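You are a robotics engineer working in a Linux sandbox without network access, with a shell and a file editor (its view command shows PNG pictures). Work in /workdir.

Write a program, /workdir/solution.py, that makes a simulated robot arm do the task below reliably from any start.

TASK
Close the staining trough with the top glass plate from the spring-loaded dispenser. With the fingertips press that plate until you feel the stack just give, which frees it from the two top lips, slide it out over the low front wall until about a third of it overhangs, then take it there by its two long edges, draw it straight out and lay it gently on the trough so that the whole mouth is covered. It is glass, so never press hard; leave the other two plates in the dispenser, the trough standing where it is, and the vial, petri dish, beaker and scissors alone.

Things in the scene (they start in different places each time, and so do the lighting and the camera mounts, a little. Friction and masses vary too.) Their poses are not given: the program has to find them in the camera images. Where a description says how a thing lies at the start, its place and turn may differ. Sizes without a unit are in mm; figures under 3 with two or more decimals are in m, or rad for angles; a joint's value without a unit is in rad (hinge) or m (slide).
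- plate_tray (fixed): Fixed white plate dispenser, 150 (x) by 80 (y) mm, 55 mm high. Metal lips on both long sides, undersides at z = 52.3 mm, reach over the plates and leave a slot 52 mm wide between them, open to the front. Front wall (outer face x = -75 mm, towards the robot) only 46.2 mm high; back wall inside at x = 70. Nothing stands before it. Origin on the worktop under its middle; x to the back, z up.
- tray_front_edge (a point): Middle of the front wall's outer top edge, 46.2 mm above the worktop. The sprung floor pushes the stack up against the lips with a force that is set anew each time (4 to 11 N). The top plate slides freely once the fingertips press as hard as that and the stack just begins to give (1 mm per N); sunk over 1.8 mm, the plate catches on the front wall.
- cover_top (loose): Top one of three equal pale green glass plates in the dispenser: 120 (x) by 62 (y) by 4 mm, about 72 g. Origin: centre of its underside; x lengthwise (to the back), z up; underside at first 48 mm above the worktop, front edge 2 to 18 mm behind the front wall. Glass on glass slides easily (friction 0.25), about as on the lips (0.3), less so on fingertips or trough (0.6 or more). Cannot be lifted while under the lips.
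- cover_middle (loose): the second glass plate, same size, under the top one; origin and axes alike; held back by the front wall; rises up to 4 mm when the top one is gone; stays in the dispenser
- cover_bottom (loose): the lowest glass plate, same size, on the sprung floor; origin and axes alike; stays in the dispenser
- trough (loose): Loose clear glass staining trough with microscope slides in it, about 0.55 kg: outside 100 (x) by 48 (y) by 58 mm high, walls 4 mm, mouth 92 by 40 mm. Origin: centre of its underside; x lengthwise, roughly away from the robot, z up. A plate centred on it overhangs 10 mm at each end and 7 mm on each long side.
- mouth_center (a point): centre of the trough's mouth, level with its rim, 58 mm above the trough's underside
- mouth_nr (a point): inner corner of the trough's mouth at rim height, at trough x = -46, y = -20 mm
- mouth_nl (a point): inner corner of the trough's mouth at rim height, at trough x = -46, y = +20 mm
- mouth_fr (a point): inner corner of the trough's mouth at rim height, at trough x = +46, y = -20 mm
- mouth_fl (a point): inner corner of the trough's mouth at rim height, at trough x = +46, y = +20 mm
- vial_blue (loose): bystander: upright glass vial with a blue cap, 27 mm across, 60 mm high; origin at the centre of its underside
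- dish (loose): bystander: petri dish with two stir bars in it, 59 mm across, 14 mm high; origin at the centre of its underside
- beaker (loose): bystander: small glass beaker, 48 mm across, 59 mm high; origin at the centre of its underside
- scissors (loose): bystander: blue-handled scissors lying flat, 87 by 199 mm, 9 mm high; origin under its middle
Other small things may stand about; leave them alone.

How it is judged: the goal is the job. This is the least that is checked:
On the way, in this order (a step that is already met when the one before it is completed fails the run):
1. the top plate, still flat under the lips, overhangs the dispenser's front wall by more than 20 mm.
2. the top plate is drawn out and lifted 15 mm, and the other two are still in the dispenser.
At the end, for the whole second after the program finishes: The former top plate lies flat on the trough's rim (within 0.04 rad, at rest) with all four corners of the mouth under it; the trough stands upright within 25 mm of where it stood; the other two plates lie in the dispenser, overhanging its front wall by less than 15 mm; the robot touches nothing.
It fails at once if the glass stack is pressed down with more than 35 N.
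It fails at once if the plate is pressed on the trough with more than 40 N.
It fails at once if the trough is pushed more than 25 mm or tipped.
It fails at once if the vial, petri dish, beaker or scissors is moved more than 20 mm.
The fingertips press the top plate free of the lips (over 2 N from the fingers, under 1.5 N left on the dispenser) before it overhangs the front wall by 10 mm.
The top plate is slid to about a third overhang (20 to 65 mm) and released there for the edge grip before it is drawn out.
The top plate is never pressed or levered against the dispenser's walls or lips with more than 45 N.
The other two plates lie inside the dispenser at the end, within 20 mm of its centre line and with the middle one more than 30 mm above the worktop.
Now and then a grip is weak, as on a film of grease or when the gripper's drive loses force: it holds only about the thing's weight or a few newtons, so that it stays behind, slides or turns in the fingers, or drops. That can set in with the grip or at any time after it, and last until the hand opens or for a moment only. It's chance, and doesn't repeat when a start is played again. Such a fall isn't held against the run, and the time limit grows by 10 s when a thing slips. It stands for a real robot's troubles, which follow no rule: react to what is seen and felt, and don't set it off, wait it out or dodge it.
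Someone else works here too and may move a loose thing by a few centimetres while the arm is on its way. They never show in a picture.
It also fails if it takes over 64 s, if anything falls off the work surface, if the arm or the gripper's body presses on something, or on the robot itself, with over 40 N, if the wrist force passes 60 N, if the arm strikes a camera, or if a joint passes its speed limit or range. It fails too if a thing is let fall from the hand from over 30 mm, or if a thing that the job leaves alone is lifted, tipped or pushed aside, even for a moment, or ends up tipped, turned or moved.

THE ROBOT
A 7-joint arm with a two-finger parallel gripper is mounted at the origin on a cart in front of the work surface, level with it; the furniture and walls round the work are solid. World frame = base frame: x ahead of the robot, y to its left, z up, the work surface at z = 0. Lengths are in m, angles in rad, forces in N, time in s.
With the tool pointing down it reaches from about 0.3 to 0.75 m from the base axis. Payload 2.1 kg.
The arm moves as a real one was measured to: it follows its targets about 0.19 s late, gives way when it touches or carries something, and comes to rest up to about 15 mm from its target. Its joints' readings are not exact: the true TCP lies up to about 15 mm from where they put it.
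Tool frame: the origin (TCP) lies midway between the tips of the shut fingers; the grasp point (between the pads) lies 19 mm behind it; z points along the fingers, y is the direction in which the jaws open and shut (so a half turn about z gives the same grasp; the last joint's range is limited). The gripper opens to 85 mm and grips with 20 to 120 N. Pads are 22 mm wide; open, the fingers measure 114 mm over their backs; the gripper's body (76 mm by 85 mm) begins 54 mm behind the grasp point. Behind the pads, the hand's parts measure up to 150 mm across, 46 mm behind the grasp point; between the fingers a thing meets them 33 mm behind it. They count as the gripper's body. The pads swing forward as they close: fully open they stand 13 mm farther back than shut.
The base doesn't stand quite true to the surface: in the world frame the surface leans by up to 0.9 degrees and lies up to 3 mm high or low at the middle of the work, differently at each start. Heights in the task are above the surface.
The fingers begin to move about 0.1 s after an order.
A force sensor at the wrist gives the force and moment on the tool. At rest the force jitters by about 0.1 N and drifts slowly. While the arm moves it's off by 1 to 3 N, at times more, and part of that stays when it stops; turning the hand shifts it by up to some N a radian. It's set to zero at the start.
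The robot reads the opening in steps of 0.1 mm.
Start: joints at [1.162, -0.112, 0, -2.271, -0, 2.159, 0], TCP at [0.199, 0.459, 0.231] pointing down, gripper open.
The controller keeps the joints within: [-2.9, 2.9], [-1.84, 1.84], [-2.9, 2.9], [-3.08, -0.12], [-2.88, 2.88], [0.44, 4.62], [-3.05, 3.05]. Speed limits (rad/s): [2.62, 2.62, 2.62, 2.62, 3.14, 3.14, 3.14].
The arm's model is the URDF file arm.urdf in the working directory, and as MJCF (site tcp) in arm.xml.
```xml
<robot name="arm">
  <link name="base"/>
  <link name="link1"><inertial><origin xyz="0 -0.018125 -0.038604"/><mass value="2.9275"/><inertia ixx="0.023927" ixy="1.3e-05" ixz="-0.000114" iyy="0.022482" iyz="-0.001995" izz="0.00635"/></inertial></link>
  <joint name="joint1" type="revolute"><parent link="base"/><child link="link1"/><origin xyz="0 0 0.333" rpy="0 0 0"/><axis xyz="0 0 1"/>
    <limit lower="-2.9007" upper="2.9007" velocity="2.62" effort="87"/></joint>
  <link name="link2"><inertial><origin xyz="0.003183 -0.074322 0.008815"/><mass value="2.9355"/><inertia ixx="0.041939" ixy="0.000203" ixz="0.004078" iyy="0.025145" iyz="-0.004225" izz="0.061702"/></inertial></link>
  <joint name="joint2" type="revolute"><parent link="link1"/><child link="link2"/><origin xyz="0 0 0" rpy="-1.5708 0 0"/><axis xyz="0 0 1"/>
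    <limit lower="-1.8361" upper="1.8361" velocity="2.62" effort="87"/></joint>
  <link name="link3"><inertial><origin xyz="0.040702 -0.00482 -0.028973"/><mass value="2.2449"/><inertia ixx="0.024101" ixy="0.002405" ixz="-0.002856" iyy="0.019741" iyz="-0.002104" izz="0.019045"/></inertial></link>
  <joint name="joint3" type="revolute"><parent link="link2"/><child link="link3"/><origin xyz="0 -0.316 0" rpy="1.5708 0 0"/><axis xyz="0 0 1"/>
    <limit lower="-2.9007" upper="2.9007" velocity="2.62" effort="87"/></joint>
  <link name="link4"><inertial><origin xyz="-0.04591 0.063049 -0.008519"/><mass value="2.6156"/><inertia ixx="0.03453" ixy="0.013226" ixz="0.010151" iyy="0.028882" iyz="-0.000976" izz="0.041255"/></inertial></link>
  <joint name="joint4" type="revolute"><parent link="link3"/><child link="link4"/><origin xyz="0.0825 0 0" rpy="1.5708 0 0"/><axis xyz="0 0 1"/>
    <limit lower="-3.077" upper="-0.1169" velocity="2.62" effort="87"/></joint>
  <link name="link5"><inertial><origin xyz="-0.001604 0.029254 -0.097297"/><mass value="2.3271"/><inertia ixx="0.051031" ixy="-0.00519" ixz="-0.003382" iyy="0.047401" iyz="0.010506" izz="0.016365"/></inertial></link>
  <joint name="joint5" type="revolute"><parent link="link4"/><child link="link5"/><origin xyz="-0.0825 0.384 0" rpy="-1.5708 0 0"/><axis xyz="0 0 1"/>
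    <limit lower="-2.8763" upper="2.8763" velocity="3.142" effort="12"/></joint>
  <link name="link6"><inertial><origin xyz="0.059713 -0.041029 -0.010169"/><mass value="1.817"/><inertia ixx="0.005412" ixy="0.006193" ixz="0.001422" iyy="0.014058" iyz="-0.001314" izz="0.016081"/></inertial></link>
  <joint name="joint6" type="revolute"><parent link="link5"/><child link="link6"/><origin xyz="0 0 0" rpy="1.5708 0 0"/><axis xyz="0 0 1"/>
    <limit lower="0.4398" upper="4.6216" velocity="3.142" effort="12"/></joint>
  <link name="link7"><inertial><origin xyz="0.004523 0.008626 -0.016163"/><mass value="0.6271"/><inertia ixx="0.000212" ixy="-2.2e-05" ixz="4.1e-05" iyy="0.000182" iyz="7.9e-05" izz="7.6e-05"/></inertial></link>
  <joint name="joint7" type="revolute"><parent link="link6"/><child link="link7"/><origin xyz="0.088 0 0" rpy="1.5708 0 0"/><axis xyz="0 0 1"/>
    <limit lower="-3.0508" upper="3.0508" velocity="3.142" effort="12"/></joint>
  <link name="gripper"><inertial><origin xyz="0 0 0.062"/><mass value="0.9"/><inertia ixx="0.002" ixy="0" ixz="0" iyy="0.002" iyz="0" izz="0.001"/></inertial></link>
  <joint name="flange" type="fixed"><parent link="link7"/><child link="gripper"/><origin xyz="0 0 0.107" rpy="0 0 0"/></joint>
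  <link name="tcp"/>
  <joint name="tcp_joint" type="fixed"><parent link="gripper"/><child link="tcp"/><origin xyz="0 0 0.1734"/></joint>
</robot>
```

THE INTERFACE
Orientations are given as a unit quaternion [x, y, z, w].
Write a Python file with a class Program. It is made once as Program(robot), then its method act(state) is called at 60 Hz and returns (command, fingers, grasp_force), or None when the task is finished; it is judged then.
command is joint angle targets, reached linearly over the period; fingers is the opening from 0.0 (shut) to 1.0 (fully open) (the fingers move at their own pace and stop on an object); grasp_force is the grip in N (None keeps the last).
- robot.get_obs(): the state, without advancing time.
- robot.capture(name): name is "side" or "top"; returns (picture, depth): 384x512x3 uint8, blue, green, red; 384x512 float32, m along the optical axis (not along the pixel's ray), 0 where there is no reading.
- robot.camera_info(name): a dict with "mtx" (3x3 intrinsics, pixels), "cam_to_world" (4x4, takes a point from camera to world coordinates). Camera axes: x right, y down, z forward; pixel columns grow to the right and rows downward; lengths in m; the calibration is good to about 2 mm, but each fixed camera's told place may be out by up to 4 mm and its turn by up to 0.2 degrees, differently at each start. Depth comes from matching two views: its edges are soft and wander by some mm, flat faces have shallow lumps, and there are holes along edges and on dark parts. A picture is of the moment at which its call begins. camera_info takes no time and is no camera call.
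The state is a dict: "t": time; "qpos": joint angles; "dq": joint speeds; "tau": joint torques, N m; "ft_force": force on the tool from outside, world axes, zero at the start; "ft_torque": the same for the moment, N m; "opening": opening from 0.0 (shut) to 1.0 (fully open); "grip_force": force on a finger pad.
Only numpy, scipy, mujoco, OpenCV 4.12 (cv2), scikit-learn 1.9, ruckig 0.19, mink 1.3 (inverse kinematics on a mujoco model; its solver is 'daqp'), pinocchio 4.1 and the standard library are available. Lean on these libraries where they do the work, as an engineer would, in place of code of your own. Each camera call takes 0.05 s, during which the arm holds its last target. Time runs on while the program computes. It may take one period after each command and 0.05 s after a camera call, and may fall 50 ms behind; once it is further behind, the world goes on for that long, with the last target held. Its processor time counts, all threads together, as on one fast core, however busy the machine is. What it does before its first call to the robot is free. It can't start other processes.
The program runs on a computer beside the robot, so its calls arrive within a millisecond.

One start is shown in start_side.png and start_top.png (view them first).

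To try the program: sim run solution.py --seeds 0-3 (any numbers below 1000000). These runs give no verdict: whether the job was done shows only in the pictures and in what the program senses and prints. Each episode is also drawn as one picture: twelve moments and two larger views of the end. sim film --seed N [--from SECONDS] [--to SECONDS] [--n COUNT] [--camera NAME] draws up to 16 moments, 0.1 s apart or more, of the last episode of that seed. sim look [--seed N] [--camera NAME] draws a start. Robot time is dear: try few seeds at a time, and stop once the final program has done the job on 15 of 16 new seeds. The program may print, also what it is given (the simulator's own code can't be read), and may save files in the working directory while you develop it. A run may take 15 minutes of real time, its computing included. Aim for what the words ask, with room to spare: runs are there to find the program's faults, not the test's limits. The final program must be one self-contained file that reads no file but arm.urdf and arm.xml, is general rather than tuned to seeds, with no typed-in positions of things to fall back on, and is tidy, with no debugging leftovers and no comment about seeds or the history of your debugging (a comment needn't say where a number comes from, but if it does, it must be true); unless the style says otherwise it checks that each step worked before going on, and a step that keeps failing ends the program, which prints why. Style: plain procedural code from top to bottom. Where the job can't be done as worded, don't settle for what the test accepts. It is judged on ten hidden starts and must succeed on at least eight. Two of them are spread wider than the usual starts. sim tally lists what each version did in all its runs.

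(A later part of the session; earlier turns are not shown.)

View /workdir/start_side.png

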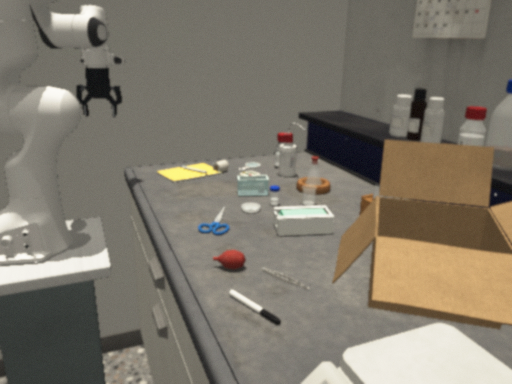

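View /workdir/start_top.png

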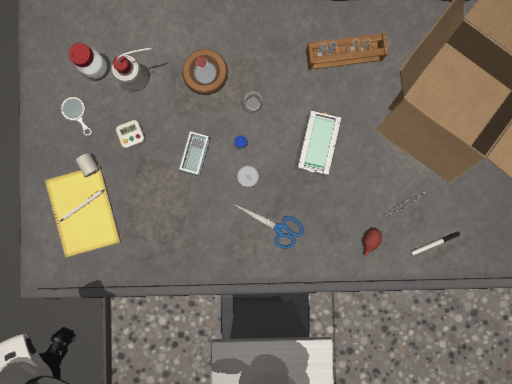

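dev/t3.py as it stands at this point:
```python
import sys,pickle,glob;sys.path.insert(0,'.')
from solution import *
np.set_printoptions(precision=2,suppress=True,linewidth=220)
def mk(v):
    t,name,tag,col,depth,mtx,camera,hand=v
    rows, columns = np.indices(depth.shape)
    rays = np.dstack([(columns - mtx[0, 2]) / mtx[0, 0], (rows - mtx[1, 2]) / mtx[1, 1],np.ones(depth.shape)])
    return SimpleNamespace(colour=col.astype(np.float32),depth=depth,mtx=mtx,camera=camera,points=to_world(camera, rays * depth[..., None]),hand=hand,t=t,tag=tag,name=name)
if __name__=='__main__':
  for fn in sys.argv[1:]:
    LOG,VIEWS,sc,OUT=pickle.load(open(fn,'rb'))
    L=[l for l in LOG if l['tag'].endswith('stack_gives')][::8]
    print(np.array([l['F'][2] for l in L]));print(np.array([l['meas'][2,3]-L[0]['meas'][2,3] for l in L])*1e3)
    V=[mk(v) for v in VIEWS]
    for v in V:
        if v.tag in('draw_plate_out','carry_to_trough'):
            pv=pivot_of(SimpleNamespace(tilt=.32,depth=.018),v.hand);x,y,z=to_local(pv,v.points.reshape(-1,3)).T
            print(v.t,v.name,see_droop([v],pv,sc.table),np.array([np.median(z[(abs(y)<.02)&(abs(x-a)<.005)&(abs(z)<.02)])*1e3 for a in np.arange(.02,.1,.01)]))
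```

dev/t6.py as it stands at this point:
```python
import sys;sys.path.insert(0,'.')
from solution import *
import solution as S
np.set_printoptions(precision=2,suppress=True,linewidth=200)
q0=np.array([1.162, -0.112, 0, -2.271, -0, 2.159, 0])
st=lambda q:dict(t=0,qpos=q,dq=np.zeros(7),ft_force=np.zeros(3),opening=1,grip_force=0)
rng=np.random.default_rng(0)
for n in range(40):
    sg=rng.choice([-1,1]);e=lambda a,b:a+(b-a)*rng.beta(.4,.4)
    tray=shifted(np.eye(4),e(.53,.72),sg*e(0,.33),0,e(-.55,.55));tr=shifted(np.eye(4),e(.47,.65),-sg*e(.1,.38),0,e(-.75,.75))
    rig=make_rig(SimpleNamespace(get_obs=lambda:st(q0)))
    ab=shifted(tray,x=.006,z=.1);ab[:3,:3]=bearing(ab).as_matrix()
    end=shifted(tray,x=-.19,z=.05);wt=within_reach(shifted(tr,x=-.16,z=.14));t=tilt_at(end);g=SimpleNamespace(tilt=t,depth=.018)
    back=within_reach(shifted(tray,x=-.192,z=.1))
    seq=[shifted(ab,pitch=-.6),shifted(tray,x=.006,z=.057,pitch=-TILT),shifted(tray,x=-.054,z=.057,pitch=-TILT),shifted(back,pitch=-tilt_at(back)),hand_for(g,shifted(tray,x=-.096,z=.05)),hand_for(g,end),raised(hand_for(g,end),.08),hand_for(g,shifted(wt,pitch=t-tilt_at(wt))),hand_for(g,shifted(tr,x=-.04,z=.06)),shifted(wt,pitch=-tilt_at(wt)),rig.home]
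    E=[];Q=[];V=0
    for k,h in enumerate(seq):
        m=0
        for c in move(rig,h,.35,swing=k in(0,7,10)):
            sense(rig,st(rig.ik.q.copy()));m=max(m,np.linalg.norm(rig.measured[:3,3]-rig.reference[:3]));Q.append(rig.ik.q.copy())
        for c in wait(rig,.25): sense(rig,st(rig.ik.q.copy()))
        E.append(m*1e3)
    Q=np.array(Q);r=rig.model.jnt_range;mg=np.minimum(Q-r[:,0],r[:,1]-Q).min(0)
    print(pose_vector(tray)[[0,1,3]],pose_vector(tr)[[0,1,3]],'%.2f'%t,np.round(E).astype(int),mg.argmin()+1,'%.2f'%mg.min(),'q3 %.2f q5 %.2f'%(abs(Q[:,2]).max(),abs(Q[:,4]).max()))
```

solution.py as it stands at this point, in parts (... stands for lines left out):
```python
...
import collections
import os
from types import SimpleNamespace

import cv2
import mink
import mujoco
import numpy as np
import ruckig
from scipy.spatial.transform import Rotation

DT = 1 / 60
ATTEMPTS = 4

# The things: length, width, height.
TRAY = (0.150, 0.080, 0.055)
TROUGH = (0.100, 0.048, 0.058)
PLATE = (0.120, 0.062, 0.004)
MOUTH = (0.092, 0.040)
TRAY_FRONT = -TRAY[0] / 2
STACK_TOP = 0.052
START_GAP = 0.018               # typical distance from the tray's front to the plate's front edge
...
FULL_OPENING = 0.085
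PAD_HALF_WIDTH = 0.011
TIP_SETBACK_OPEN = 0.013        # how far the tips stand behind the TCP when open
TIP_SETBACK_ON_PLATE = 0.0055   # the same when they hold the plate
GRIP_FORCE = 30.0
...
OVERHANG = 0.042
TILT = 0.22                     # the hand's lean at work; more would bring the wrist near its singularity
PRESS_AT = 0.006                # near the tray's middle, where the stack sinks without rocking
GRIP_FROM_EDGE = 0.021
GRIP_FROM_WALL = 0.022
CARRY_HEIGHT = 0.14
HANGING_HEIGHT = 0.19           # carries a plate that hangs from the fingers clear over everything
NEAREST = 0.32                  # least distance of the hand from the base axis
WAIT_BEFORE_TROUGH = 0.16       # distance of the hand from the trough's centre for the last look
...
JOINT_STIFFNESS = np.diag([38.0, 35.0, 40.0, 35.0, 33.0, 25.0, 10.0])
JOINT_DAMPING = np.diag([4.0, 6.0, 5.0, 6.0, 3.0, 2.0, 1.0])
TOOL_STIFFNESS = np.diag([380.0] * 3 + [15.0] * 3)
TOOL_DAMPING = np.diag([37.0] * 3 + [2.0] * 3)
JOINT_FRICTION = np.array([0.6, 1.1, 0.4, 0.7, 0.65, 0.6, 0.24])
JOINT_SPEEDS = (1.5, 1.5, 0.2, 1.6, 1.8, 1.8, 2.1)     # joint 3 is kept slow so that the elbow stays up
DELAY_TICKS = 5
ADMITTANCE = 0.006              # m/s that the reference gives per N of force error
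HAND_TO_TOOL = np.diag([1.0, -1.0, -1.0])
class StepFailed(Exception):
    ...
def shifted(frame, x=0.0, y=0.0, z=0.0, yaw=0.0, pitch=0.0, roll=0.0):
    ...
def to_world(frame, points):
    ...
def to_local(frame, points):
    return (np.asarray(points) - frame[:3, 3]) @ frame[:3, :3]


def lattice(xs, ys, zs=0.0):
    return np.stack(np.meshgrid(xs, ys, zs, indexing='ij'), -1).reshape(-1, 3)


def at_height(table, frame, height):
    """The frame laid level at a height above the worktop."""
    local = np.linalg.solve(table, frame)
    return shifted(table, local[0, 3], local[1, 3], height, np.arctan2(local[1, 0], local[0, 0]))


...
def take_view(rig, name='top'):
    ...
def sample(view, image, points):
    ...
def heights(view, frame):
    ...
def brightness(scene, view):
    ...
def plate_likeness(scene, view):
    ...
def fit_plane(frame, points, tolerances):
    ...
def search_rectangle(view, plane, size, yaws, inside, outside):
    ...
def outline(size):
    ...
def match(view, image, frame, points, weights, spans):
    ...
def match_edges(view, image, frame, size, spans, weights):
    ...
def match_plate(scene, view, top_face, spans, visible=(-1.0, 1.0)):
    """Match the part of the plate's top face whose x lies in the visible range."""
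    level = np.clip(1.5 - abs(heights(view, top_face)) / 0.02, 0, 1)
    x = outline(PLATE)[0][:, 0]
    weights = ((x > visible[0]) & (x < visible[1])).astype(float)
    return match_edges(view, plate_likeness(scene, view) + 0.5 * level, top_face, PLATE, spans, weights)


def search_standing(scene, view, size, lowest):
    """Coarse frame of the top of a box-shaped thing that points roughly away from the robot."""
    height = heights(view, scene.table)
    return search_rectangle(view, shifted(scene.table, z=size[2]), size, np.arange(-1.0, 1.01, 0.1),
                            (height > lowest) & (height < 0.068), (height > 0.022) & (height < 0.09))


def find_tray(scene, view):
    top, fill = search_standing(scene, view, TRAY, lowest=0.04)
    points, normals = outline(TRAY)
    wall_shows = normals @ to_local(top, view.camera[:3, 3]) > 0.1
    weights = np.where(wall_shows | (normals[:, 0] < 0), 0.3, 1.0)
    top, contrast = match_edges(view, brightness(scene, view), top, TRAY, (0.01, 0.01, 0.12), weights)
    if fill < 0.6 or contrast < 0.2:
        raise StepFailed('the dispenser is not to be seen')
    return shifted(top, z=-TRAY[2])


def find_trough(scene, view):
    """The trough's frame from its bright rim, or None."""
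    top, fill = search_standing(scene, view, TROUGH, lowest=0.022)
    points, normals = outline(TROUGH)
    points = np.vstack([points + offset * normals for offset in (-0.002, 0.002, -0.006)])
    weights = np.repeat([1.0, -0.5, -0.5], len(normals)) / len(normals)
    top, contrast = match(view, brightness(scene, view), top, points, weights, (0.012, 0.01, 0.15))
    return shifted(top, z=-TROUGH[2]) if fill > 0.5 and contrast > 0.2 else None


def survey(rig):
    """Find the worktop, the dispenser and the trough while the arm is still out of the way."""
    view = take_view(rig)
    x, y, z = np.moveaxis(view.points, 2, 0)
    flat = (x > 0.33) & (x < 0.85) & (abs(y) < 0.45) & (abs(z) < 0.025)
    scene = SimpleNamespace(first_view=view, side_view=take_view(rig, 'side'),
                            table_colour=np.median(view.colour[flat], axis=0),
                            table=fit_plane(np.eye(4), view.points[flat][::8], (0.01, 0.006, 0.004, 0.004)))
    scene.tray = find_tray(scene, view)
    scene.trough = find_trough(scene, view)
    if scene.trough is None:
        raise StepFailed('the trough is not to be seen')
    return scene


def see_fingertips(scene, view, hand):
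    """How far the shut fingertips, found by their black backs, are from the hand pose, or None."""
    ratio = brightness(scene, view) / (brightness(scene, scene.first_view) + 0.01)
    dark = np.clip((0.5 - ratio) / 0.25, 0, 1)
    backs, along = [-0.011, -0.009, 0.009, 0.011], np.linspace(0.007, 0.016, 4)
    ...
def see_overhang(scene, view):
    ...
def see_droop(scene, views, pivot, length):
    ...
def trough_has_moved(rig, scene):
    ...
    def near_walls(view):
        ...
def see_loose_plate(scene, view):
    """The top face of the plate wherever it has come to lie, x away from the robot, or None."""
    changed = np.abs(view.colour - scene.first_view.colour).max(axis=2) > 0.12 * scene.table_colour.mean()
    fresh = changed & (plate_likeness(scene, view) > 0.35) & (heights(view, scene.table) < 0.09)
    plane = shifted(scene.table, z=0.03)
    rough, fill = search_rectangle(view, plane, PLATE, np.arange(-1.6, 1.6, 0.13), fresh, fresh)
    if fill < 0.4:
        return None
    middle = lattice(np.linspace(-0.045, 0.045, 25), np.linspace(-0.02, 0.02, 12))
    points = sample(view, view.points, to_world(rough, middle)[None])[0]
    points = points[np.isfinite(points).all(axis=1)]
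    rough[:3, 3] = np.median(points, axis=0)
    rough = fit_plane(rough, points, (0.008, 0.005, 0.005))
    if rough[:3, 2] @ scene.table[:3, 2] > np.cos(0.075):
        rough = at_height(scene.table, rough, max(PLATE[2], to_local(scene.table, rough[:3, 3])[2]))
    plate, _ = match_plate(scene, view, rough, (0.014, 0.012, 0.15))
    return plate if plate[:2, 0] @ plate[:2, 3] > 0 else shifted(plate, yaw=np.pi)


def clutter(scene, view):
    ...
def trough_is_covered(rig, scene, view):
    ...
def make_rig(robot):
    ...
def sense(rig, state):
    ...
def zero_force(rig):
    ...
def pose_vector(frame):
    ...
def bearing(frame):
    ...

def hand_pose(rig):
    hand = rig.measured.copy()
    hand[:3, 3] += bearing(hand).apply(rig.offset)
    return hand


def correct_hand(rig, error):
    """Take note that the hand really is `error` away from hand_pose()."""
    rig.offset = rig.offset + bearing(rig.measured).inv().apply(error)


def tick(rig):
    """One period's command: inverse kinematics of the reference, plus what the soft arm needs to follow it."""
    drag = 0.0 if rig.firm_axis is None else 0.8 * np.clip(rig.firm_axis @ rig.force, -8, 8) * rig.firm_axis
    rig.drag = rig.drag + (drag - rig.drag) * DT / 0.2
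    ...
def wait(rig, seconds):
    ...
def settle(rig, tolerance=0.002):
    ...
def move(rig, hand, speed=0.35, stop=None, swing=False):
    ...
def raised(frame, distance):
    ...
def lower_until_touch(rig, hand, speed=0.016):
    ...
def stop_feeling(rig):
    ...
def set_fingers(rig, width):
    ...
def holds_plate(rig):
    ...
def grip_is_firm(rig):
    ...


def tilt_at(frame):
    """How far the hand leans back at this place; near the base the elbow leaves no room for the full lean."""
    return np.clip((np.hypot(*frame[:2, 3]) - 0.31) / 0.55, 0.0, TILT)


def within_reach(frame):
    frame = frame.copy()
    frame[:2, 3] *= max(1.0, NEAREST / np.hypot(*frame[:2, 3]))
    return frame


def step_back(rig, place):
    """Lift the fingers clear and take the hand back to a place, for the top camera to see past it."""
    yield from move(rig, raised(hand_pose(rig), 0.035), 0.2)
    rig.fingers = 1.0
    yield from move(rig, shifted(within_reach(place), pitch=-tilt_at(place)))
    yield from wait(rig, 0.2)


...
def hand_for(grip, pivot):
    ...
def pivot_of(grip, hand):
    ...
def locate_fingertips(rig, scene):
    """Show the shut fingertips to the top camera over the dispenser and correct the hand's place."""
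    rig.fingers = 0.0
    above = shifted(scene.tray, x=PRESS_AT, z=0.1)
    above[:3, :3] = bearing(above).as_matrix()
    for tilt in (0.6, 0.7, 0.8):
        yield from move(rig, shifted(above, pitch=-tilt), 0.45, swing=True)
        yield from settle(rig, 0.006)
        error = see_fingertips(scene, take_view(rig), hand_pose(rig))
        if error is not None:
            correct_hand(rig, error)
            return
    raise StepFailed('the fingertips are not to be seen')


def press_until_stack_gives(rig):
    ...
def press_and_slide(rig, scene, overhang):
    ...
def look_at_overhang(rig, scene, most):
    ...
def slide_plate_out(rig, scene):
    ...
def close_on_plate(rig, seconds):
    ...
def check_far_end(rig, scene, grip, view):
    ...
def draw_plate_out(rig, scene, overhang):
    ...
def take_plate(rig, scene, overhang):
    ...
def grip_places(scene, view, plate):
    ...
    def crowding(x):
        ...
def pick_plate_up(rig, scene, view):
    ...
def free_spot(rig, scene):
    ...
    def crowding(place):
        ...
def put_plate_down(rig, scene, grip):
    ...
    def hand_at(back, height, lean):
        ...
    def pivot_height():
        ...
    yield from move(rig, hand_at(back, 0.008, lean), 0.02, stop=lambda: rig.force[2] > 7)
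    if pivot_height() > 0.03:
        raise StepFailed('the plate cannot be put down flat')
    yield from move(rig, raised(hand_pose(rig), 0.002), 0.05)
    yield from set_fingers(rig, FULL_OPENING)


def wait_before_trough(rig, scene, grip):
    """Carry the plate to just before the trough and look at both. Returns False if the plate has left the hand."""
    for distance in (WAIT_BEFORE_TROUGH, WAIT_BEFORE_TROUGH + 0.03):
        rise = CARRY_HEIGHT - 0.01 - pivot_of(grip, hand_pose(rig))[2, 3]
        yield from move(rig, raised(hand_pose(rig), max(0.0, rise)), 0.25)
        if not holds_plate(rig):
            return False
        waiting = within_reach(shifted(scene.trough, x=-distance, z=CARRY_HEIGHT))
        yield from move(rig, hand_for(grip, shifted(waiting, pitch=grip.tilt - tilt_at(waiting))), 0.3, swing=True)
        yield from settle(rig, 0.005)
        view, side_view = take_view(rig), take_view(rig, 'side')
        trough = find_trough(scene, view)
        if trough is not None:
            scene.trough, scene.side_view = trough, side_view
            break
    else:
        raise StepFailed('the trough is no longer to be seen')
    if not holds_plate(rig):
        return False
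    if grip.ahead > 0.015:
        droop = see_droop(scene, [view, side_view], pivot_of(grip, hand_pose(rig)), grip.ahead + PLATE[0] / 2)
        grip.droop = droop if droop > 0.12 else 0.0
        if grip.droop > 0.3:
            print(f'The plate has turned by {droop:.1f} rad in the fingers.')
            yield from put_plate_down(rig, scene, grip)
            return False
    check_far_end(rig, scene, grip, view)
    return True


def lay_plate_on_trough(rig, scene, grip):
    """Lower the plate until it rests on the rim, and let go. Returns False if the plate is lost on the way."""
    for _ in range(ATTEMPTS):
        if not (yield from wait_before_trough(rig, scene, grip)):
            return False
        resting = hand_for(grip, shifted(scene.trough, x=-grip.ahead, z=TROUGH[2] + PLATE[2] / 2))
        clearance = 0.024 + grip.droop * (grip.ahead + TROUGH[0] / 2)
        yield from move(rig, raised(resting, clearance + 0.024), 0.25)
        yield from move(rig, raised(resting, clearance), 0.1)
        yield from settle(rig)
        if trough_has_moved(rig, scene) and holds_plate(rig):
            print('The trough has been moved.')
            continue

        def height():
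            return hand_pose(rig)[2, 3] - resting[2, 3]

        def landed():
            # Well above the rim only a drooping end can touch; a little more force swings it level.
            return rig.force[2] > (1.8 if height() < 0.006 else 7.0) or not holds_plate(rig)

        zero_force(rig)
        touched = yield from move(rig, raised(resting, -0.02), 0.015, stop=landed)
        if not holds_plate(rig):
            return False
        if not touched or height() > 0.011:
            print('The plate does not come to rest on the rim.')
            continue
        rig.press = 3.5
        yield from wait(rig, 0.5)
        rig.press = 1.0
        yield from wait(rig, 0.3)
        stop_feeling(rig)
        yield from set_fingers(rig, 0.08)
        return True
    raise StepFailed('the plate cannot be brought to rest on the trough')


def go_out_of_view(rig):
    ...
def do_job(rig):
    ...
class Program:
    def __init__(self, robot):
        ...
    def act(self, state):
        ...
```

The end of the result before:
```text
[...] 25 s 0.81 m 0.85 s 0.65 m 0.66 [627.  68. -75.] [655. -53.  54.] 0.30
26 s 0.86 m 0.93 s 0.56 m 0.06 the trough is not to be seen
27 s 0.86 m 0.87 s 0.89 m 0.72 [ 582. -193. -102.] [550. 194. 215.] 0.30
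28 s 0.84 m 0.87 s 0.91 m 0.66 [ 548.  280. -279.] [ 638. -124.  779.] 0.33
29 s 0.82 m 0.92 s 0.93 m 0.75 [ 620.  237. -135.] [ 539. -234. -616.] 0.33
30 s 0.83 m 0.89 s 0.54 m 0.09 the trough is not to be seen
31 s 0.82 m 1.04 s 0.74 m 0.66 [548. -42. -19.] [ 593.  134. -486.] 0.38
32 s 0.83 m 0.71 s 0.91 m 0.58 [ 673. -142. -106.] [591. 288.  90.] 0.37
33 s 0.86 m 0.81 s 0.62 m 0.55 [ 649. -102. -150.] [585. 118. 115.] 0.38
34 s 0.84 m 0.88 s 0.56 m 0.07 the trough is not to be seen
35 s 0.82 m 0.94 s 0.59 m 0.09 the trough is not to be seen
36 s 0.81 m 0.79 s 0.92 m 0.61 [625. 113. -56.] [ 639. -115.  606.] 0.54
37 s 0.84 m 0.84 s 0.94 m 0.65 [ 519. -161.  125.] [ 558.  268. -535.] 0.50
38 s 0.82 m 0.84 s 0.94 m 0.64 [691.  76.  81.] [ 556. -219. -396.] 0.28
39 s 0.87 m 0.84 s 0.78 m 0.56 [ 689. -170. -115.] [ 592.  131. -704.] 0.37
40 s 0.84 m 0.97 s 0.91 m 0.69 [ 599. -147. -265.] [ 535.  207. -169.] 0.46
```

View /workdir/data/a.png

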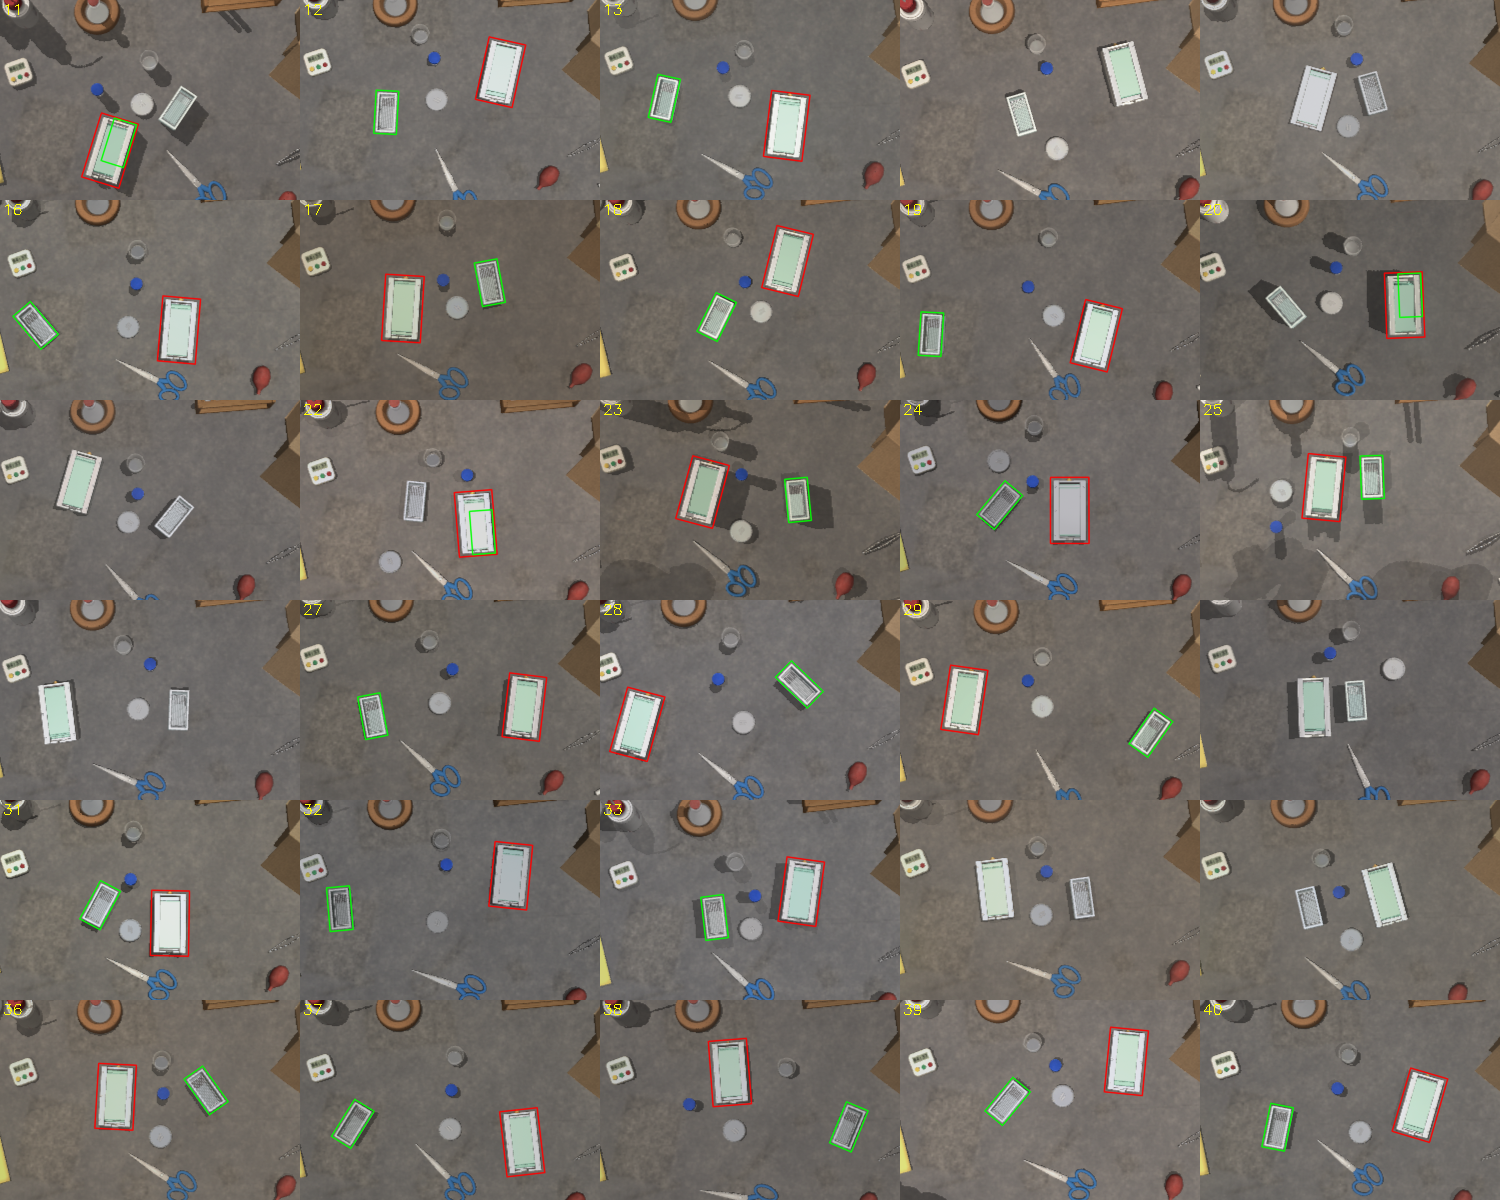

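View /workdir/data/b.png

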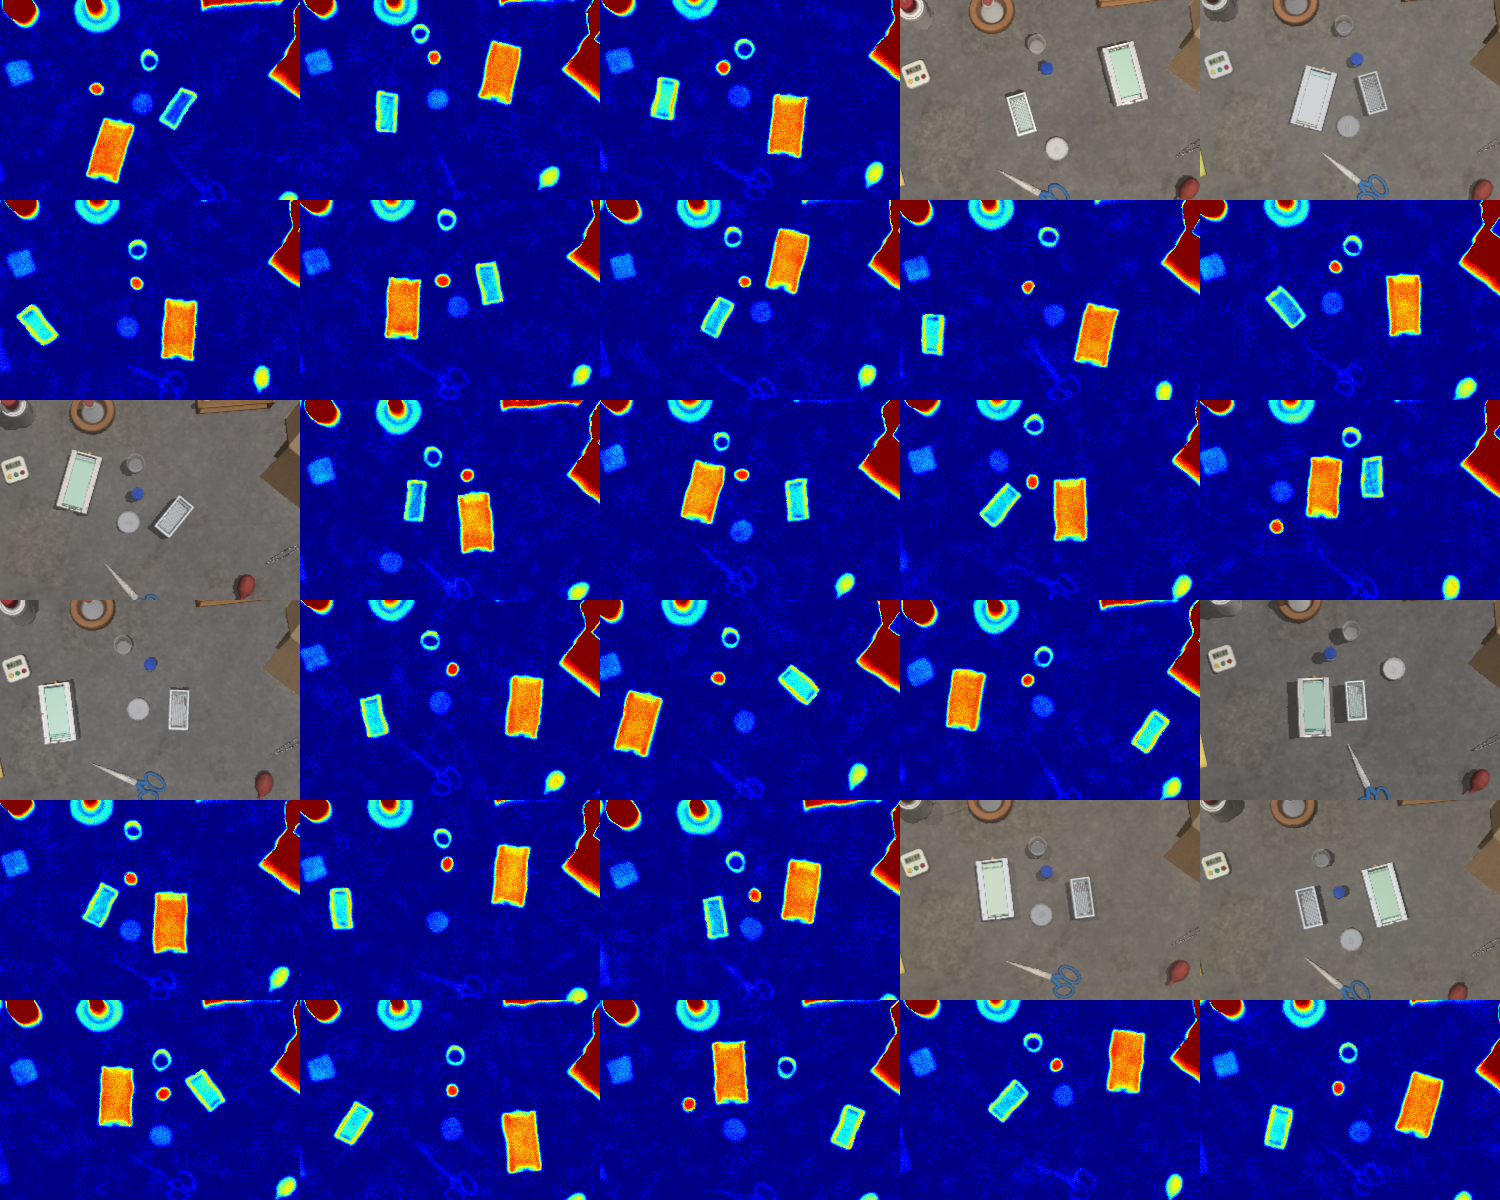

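```bash
cd /workdir; python - <<'E'
s=open('solution.py').read()
def rep(a,b):
    global s
    assert s.count(a)==1,a
    s=s.replace(a,b)
def between(a,b,new):
    global s
    i=s.index(a);j=s.index(b,i);s=s[:i]+new+s[j:]
between("def search_standing","def survey",'''def find_tray(scene, view):
    height = heights(view, scene.table)
    top, fill = search_rectangle(view, shifted(scene.table, z=TRAY[2]), TRAY, np.arange(-1.0, 1.01, 0.1),
                                 (height > 0.04) & (height < 0.068), height > 0.022)
    points, normals = outline(TRAY)
    wall_shows = normals @ to_local(top, view.camera[:3, 3]) > 0.1
    weights = np.where(wall_shows | (normals[:, 0] < 0), 0.3, 1.0)
    top, contrast = match_edges(view, brightness(scene, view), top, TRAY, (0.01, 0.01, 0.12), weights)
    if fill < 0.6 or contrast < 0.3:
        raise StepFailed('the dispenser is not to be seen')
    return shifted(top, z=-TRAY[2])


def find_trough(scene, view):
    """The trough's frame, or None. Depth shows little more than its walls; its bright rim confirms it."""
    def footprint(frame, size, margin):
        return (abs(to_local(frame, view.points)[..., :2]) < np.array(size[:2]) / 2 + margin).all(axis=2)

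    height = heights(view, scene.table)
    walls = (height > 0.02) & (height < 0.068) & ~footprint(scene.tray, TRAY, 0.01)
    walls &= cv2.dilate(height, np.ones((5, 5))) < 0.09
    points, normals = outline(TROUGH)
    points = np.vstack([points + offset * normals for offset in (-0.002, 0.002, -0.006)])
    weights = np.repeat([1.0, -0.5, -0.5], len(normals)) / len(normals)
    for _ in range(3):
        filled = scipy.ndimage.binary_fill_holes(cv2.morphologyEx(np.uint8(walls), cv2.MORPH_CLOSE, np.ones((7, 7))))
        top, _ = search_rectangle(view, shifted(scene.table, z=TROUGH[2]), TROUGH, np.arange(-1.56, 1.56, 0.12),
                                  filled, walls)
        top, contrast = match(view, brightness(scene, view), top, points, weights, (0.012, 0.01, 0.15))
        if contrast > 0.33:
            return facing_away(shifted(top, z=-TROUGH[2]))
        walls &= ~footprint(top, TROUGH, 0.0)
    return None


''')
rep("import ruckig\n","import ruckig\nimport scipy.ndimage\n")
rep("    return plate if plate[:2, 0] @ plate[:2, 3] > 0 else shifted(plate, yaw=np.pi)\n","    return facing_away(plate)\n")
rep("def at_height(",'''def facing_away(frame):
    """The frame, given half a turn if its x axis points back at the robot."""
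    return frame if frame[:2, 0] @ frame[:2, 3] > 0 else shifted(frame, yaw=np.pi)


def at_height(''')
rep("    return np.clip((np.hypot(*frame[:2, 3]) - 0.31) / 0.55, 0.0, TILT)","    return np.interp(np.hypot(*frame[:2, 3]), [0.24, 0.31, 0.43], [-0.2, 0.0, TILT])")
between("def within_reach","def step_back",'''def within_reach(frame):
    """The frame, moved aside if it is too near the base."""
    frame = frame.copy()
    if np.hypot(*frame[:2, 3]) < NEAREST:
        frame[1, 3] = np.copysign(np.sqrt(NEAREST ** 2 - frame[0, 3] ** 2), frame[1, 3])
    return frame


''')
rep("    yield from move(rig, shifted(within_reach(place), pitch=-tilt_at(place)))\n","    place = within_reach(place)\n    yield from move(rig, shifted(place, pitch=-tilt_at(place)))\n")
rep("""            correct_hand(rig, error)
            return
""","""            correct_hand(rig, error)
            yield from move(rig, shifted(above, z=-0.01, pitch=-TILT))
            return
""")
rep("yield from set_fingers(rig, 0.08)","yield from set_fingers(rig, PLATE[1] + 0.011)")
open('solution.py','w').write(s)
t=open('dev/t6.py').read()
t=t.replace("seq=[shifted(ab,pitch=-.6),","seq=[shifted(ab,pitch=-.6),shifted(ab,z=-.01,pitch=-TILT),").replace("(0,7,10)","(0,8,11)").replace("e(.53,.72)","e(.46,.73)").replace("e(-.55,.55)","e(-.5,.5)").replace("e(-.75,.75)","e(-1.1,1.1)").replace("e(.47,.65)","e(.47,.7)").replace("e(.1,.38)","e(.03,.38)")
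open('dev/t6.py','w').write(t)
E
OMP_NUM_THREADS=1 python dev/t9.py; OMP_NUM_THREADS=1 python dev/t6.py | grep -v '\[0 0 0 0 0 0 0 0 0 0 0 0\]'
cat > dev/t10.py <<'E'
import pickle,sys,glob,time;sys.path.insert(0,'.');sys.path.insert(0,'dev')
from solution import *
from t3 import mk
for fn in sorted(glob.glob('data/w_*')):
  LOG,VIEWS,sc,OUT=pickle.load(open(fn,'rb'));o=[]
  for v in VIEWS:
    if v[1]=='top' and (v[2]=='survey' or v[2].endswith('before_trough')):
        v=mk(v);t=time.time();T=find_trough(sc,v);o.append((None if T is None else np.round(pose_vector(T)[[0,1,3]]*1e3).tolist(),round(time.time()-t,2)))
  print(fn,o)
E
OMP_NUM_THREADS=1 python dev/t10.py
```

View /workdir/data/a.png

```text
11 s 0.77 m 0.93 s 0.89 m 0.78 [ 495.  117. -285.] [ 602.  -50. -579.] 0.60
12 s 0.82 m 0.91 s 0.99 m 0.61 [ 682. -117. -196.] [572. 172. -25.] 0.58
13 s 0.81 m 1.06 s 0.98 m 0.75 [ 526.  -68. -144.] [ 600.  235. -236.] 0.54
14 s 0.81 m 0.91 s 0.98 m 0.74 [ 680. -170.  219.] [585.  91. 279.] 0.56
15 s 0.81 m 0.76 s 0.98 m 0.53 [ 607.  114. -275.] [619. -33. 271.] 0.56
16 s 0.82 m 0.88 s 0.96 m 0.63 [521. -55. -90.] [534. 309. 705.] 0.52
17 s 0.80 m 0.87 s 0.96 m 0.68 [570. 137. -79.] [630. -80. 166.] 0.54
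18 s 0.86 m 0.83 s 0.93 m 0.76 [ 708.  -68. -250.] [ 565.  114. -461.] 0.58
19 s 0.83 m 1.03 s 0.98 m 0.72 [ 517. -101. -261.] [528. 318. -71.] 0.58
20 s 0.83 m 0.85 s 0.98 m 0.79 [ 587. -142.   15.] [588. 158. 685.] 0.67
21 s 0.83 m 0.87 s 0.94 m 0.70 [ 671.  189. -246.] [ 588.  -55. -660.] 0.59
22 s 0.80 m 0.86 s 0.93 m 0.58 [566. -48.  90.] [621. 108. -84.] 0.53
23 s 0.81 m 0.94 s 0.99 m 0.67 [ 617.  116. -235.] [ 603. -126.  112.] 0.55
24 s 0.79 m 0.73 s 0.96 m 0.50 [564. -17.   4.] [ 577.  158. -691.] 0.71
25 s 0.81 m 0.85 s 0.98 m 0.66 [627.  68. -75.] [655. -53.  54.] 0.51
26 s 0.86 m 0.93 s 0.95 m 0.65 [577. 247. 125.] [584. -61. -48.] 0.53
27 s 0.86 m 0.87 s 0.98 m 0.72 [ 582. -193. -102.] [550. 194. 215.] 0.63
28 s 0.84 m 0.87 s 0.98 m 0.66 [ 548.  280. -279.] [ 638. -124.  776.] 0.54
29 s 0.82 m 0.92 s 0.97 m 0.75 [ 620.  237. -135.] [ 539. -234. -616.] 0.44
30 s 0.83 m 0.89 s 0.95 m 0.78 [570. 110.  56.] [589.   4.  89.] 0.56
31 s 0.82 m 1.04 s 0.99 m 0.66 [548. -42. -19.] [ 593.  134. -486.] 0.51
32 s 0.83 m 0.71 s 0.98 m 0.58 [ 673. -142. -106.] [591. 288.  91.] 0.49
33 s 0.86 m 0.81 s 0.96 m 0.55 [ 649. -102. -150.] [585. 118. 118.] 0.47
34 s 0.84 m 0.88 s 0.98 m 0.60 [621. 145.  90.] [593. -74. 105.] 0.54
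35 s 0.82 m 0.94 s 0.95 m 0.69 [621. -74. 269.] [588. 114. 236.] 0.49
36 s 0.81 m 0.79 s 0.98 m 0.61 [625. 113. -56.] [ 639. -115.  606.] 0.48
37 s 0.84 m 0.84 s 0.97 m 0.65 [ 519. -161.  125.] [ 557.  267. -535.] 0.54
38 s 0.82 m 0.84 s 0.98 m 0.64 [691.  76.  81.] [ 556. -219. -395.] 0.50
39 s 0.87 m 0.84 s 0.98 m 0.56 [ 689. -170. -115.] [ 592.  131. -705.] 0.48
40 s 0.84 m 0.97 s 0.99 m 0.69 [ 599. -147. -265.] [ 535.  207. -169.] 0.52
[0.48 0.   0.45] [ 0.7  -0.34 -0.67] 0.02 [0 0 0 0 0 0 0 0 0 2 2 0] 4 0.09 q3 0.01 q5 0.52
[0.46 0.33 0.5 ] [ 0.64 -0.38  1.1 ] 0.13 [2 0 0 0 0 0 0 0 0 0 0 0] 4 0.18 q3 0.06 q5 0.37
[ 0.46  0.   -0.41] [ 0.7  -0.38 -0.17] -0.04 [0 0 0 0 0 0 1 1 0 4 5 0] 4 0.06 q3 0.03 q5 0.54
[ 0.47  0.02 -0.49] [ 0.69 -0.38  1.09] 0.02 [ 0  0  0  0  0  0  0  0 14  9 11 11] 4 0.06 q3 0.08 q5 0.56
[ 0.47 -0.03 -0.06] [ 0.7   0.25 -1.08] -0.07 [0 0 0 0 0 0 1 2 2 0 0 0] 4 0.06 q3 0.02 q5 0.24
[0.47 0.   0.38] [ 0.65 -0.05  0.11] -0.04 [0 0 0 0 0 0 1 1 0 0 0 0] 4 0.06 q3 0.01 q5 0.51
data/w_494_117.pkl [([602.0, -50.0, -579.0], 0.3), ([602.0, -50.0, -579.0], 0.32)]
data/w_574_250.pkl [([542.0, -71.0, 151.0], 0.29), ([542.0, -71.0, 151.0], 0.28)]
data/w_587_190.pkl [([547.0, -218.0, -407.0], 0.34), ([547.0, -218.0, -407.0], 0.34), ([547.0, -218.0, -407.0], 0.31)]
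data/w_589_-138.pkl [([561.0, 190.0, -308.0], 0.24), ([561.0, 190.0, -308.0], 0.26)]
data/w_612_-130.pkl [([534.0, 328.0, -480.0], 0.28), ([534.0, 328.0, -480.0], 0.27), ([534.0, 328.0, -480.0], 0.2)]
data/w_612_183.pkl [([655.0, -118.0, 89.0], 0.3), ([655.0, -118.0, 85.0], 0.24)]
data/w_625_-64.pkl [([559.0, 314.0, -171.0], 0.28), ([559.0, 314.0, -171.0], 0.29), ([559.0, 314.0, -171.0], 0.2)]
data/w_625_259.pkl [([582.0, -163.0, -447.0], 0.28), ([582.0, -163.0, -447.0], 0.27), ([582.0, -163.0, -447.0], 0.28)]
data/w_647_162.pkl [([606.0, -116.0, 4.0], 0.3), ([606.0, -116.0, 4.0], 0.34)]
data/w_672_-71.pkl [([580.0, 248.0, 604.0], 0.34), ([580.0, 248.0, 600.0], 0.27)]
data/w_673_81.pkl [([547.0, -135.0, -196.0], 0.3), ([547.0, -135.0, -195.0], 0.32), ([547.0, -135.0, -195.0], 0.32)]
data/w_684_-195.pkl [([666.0, 126.0, 15.0], 0.31), ([667.0, 126.0, 15.0], 0.31)]
```

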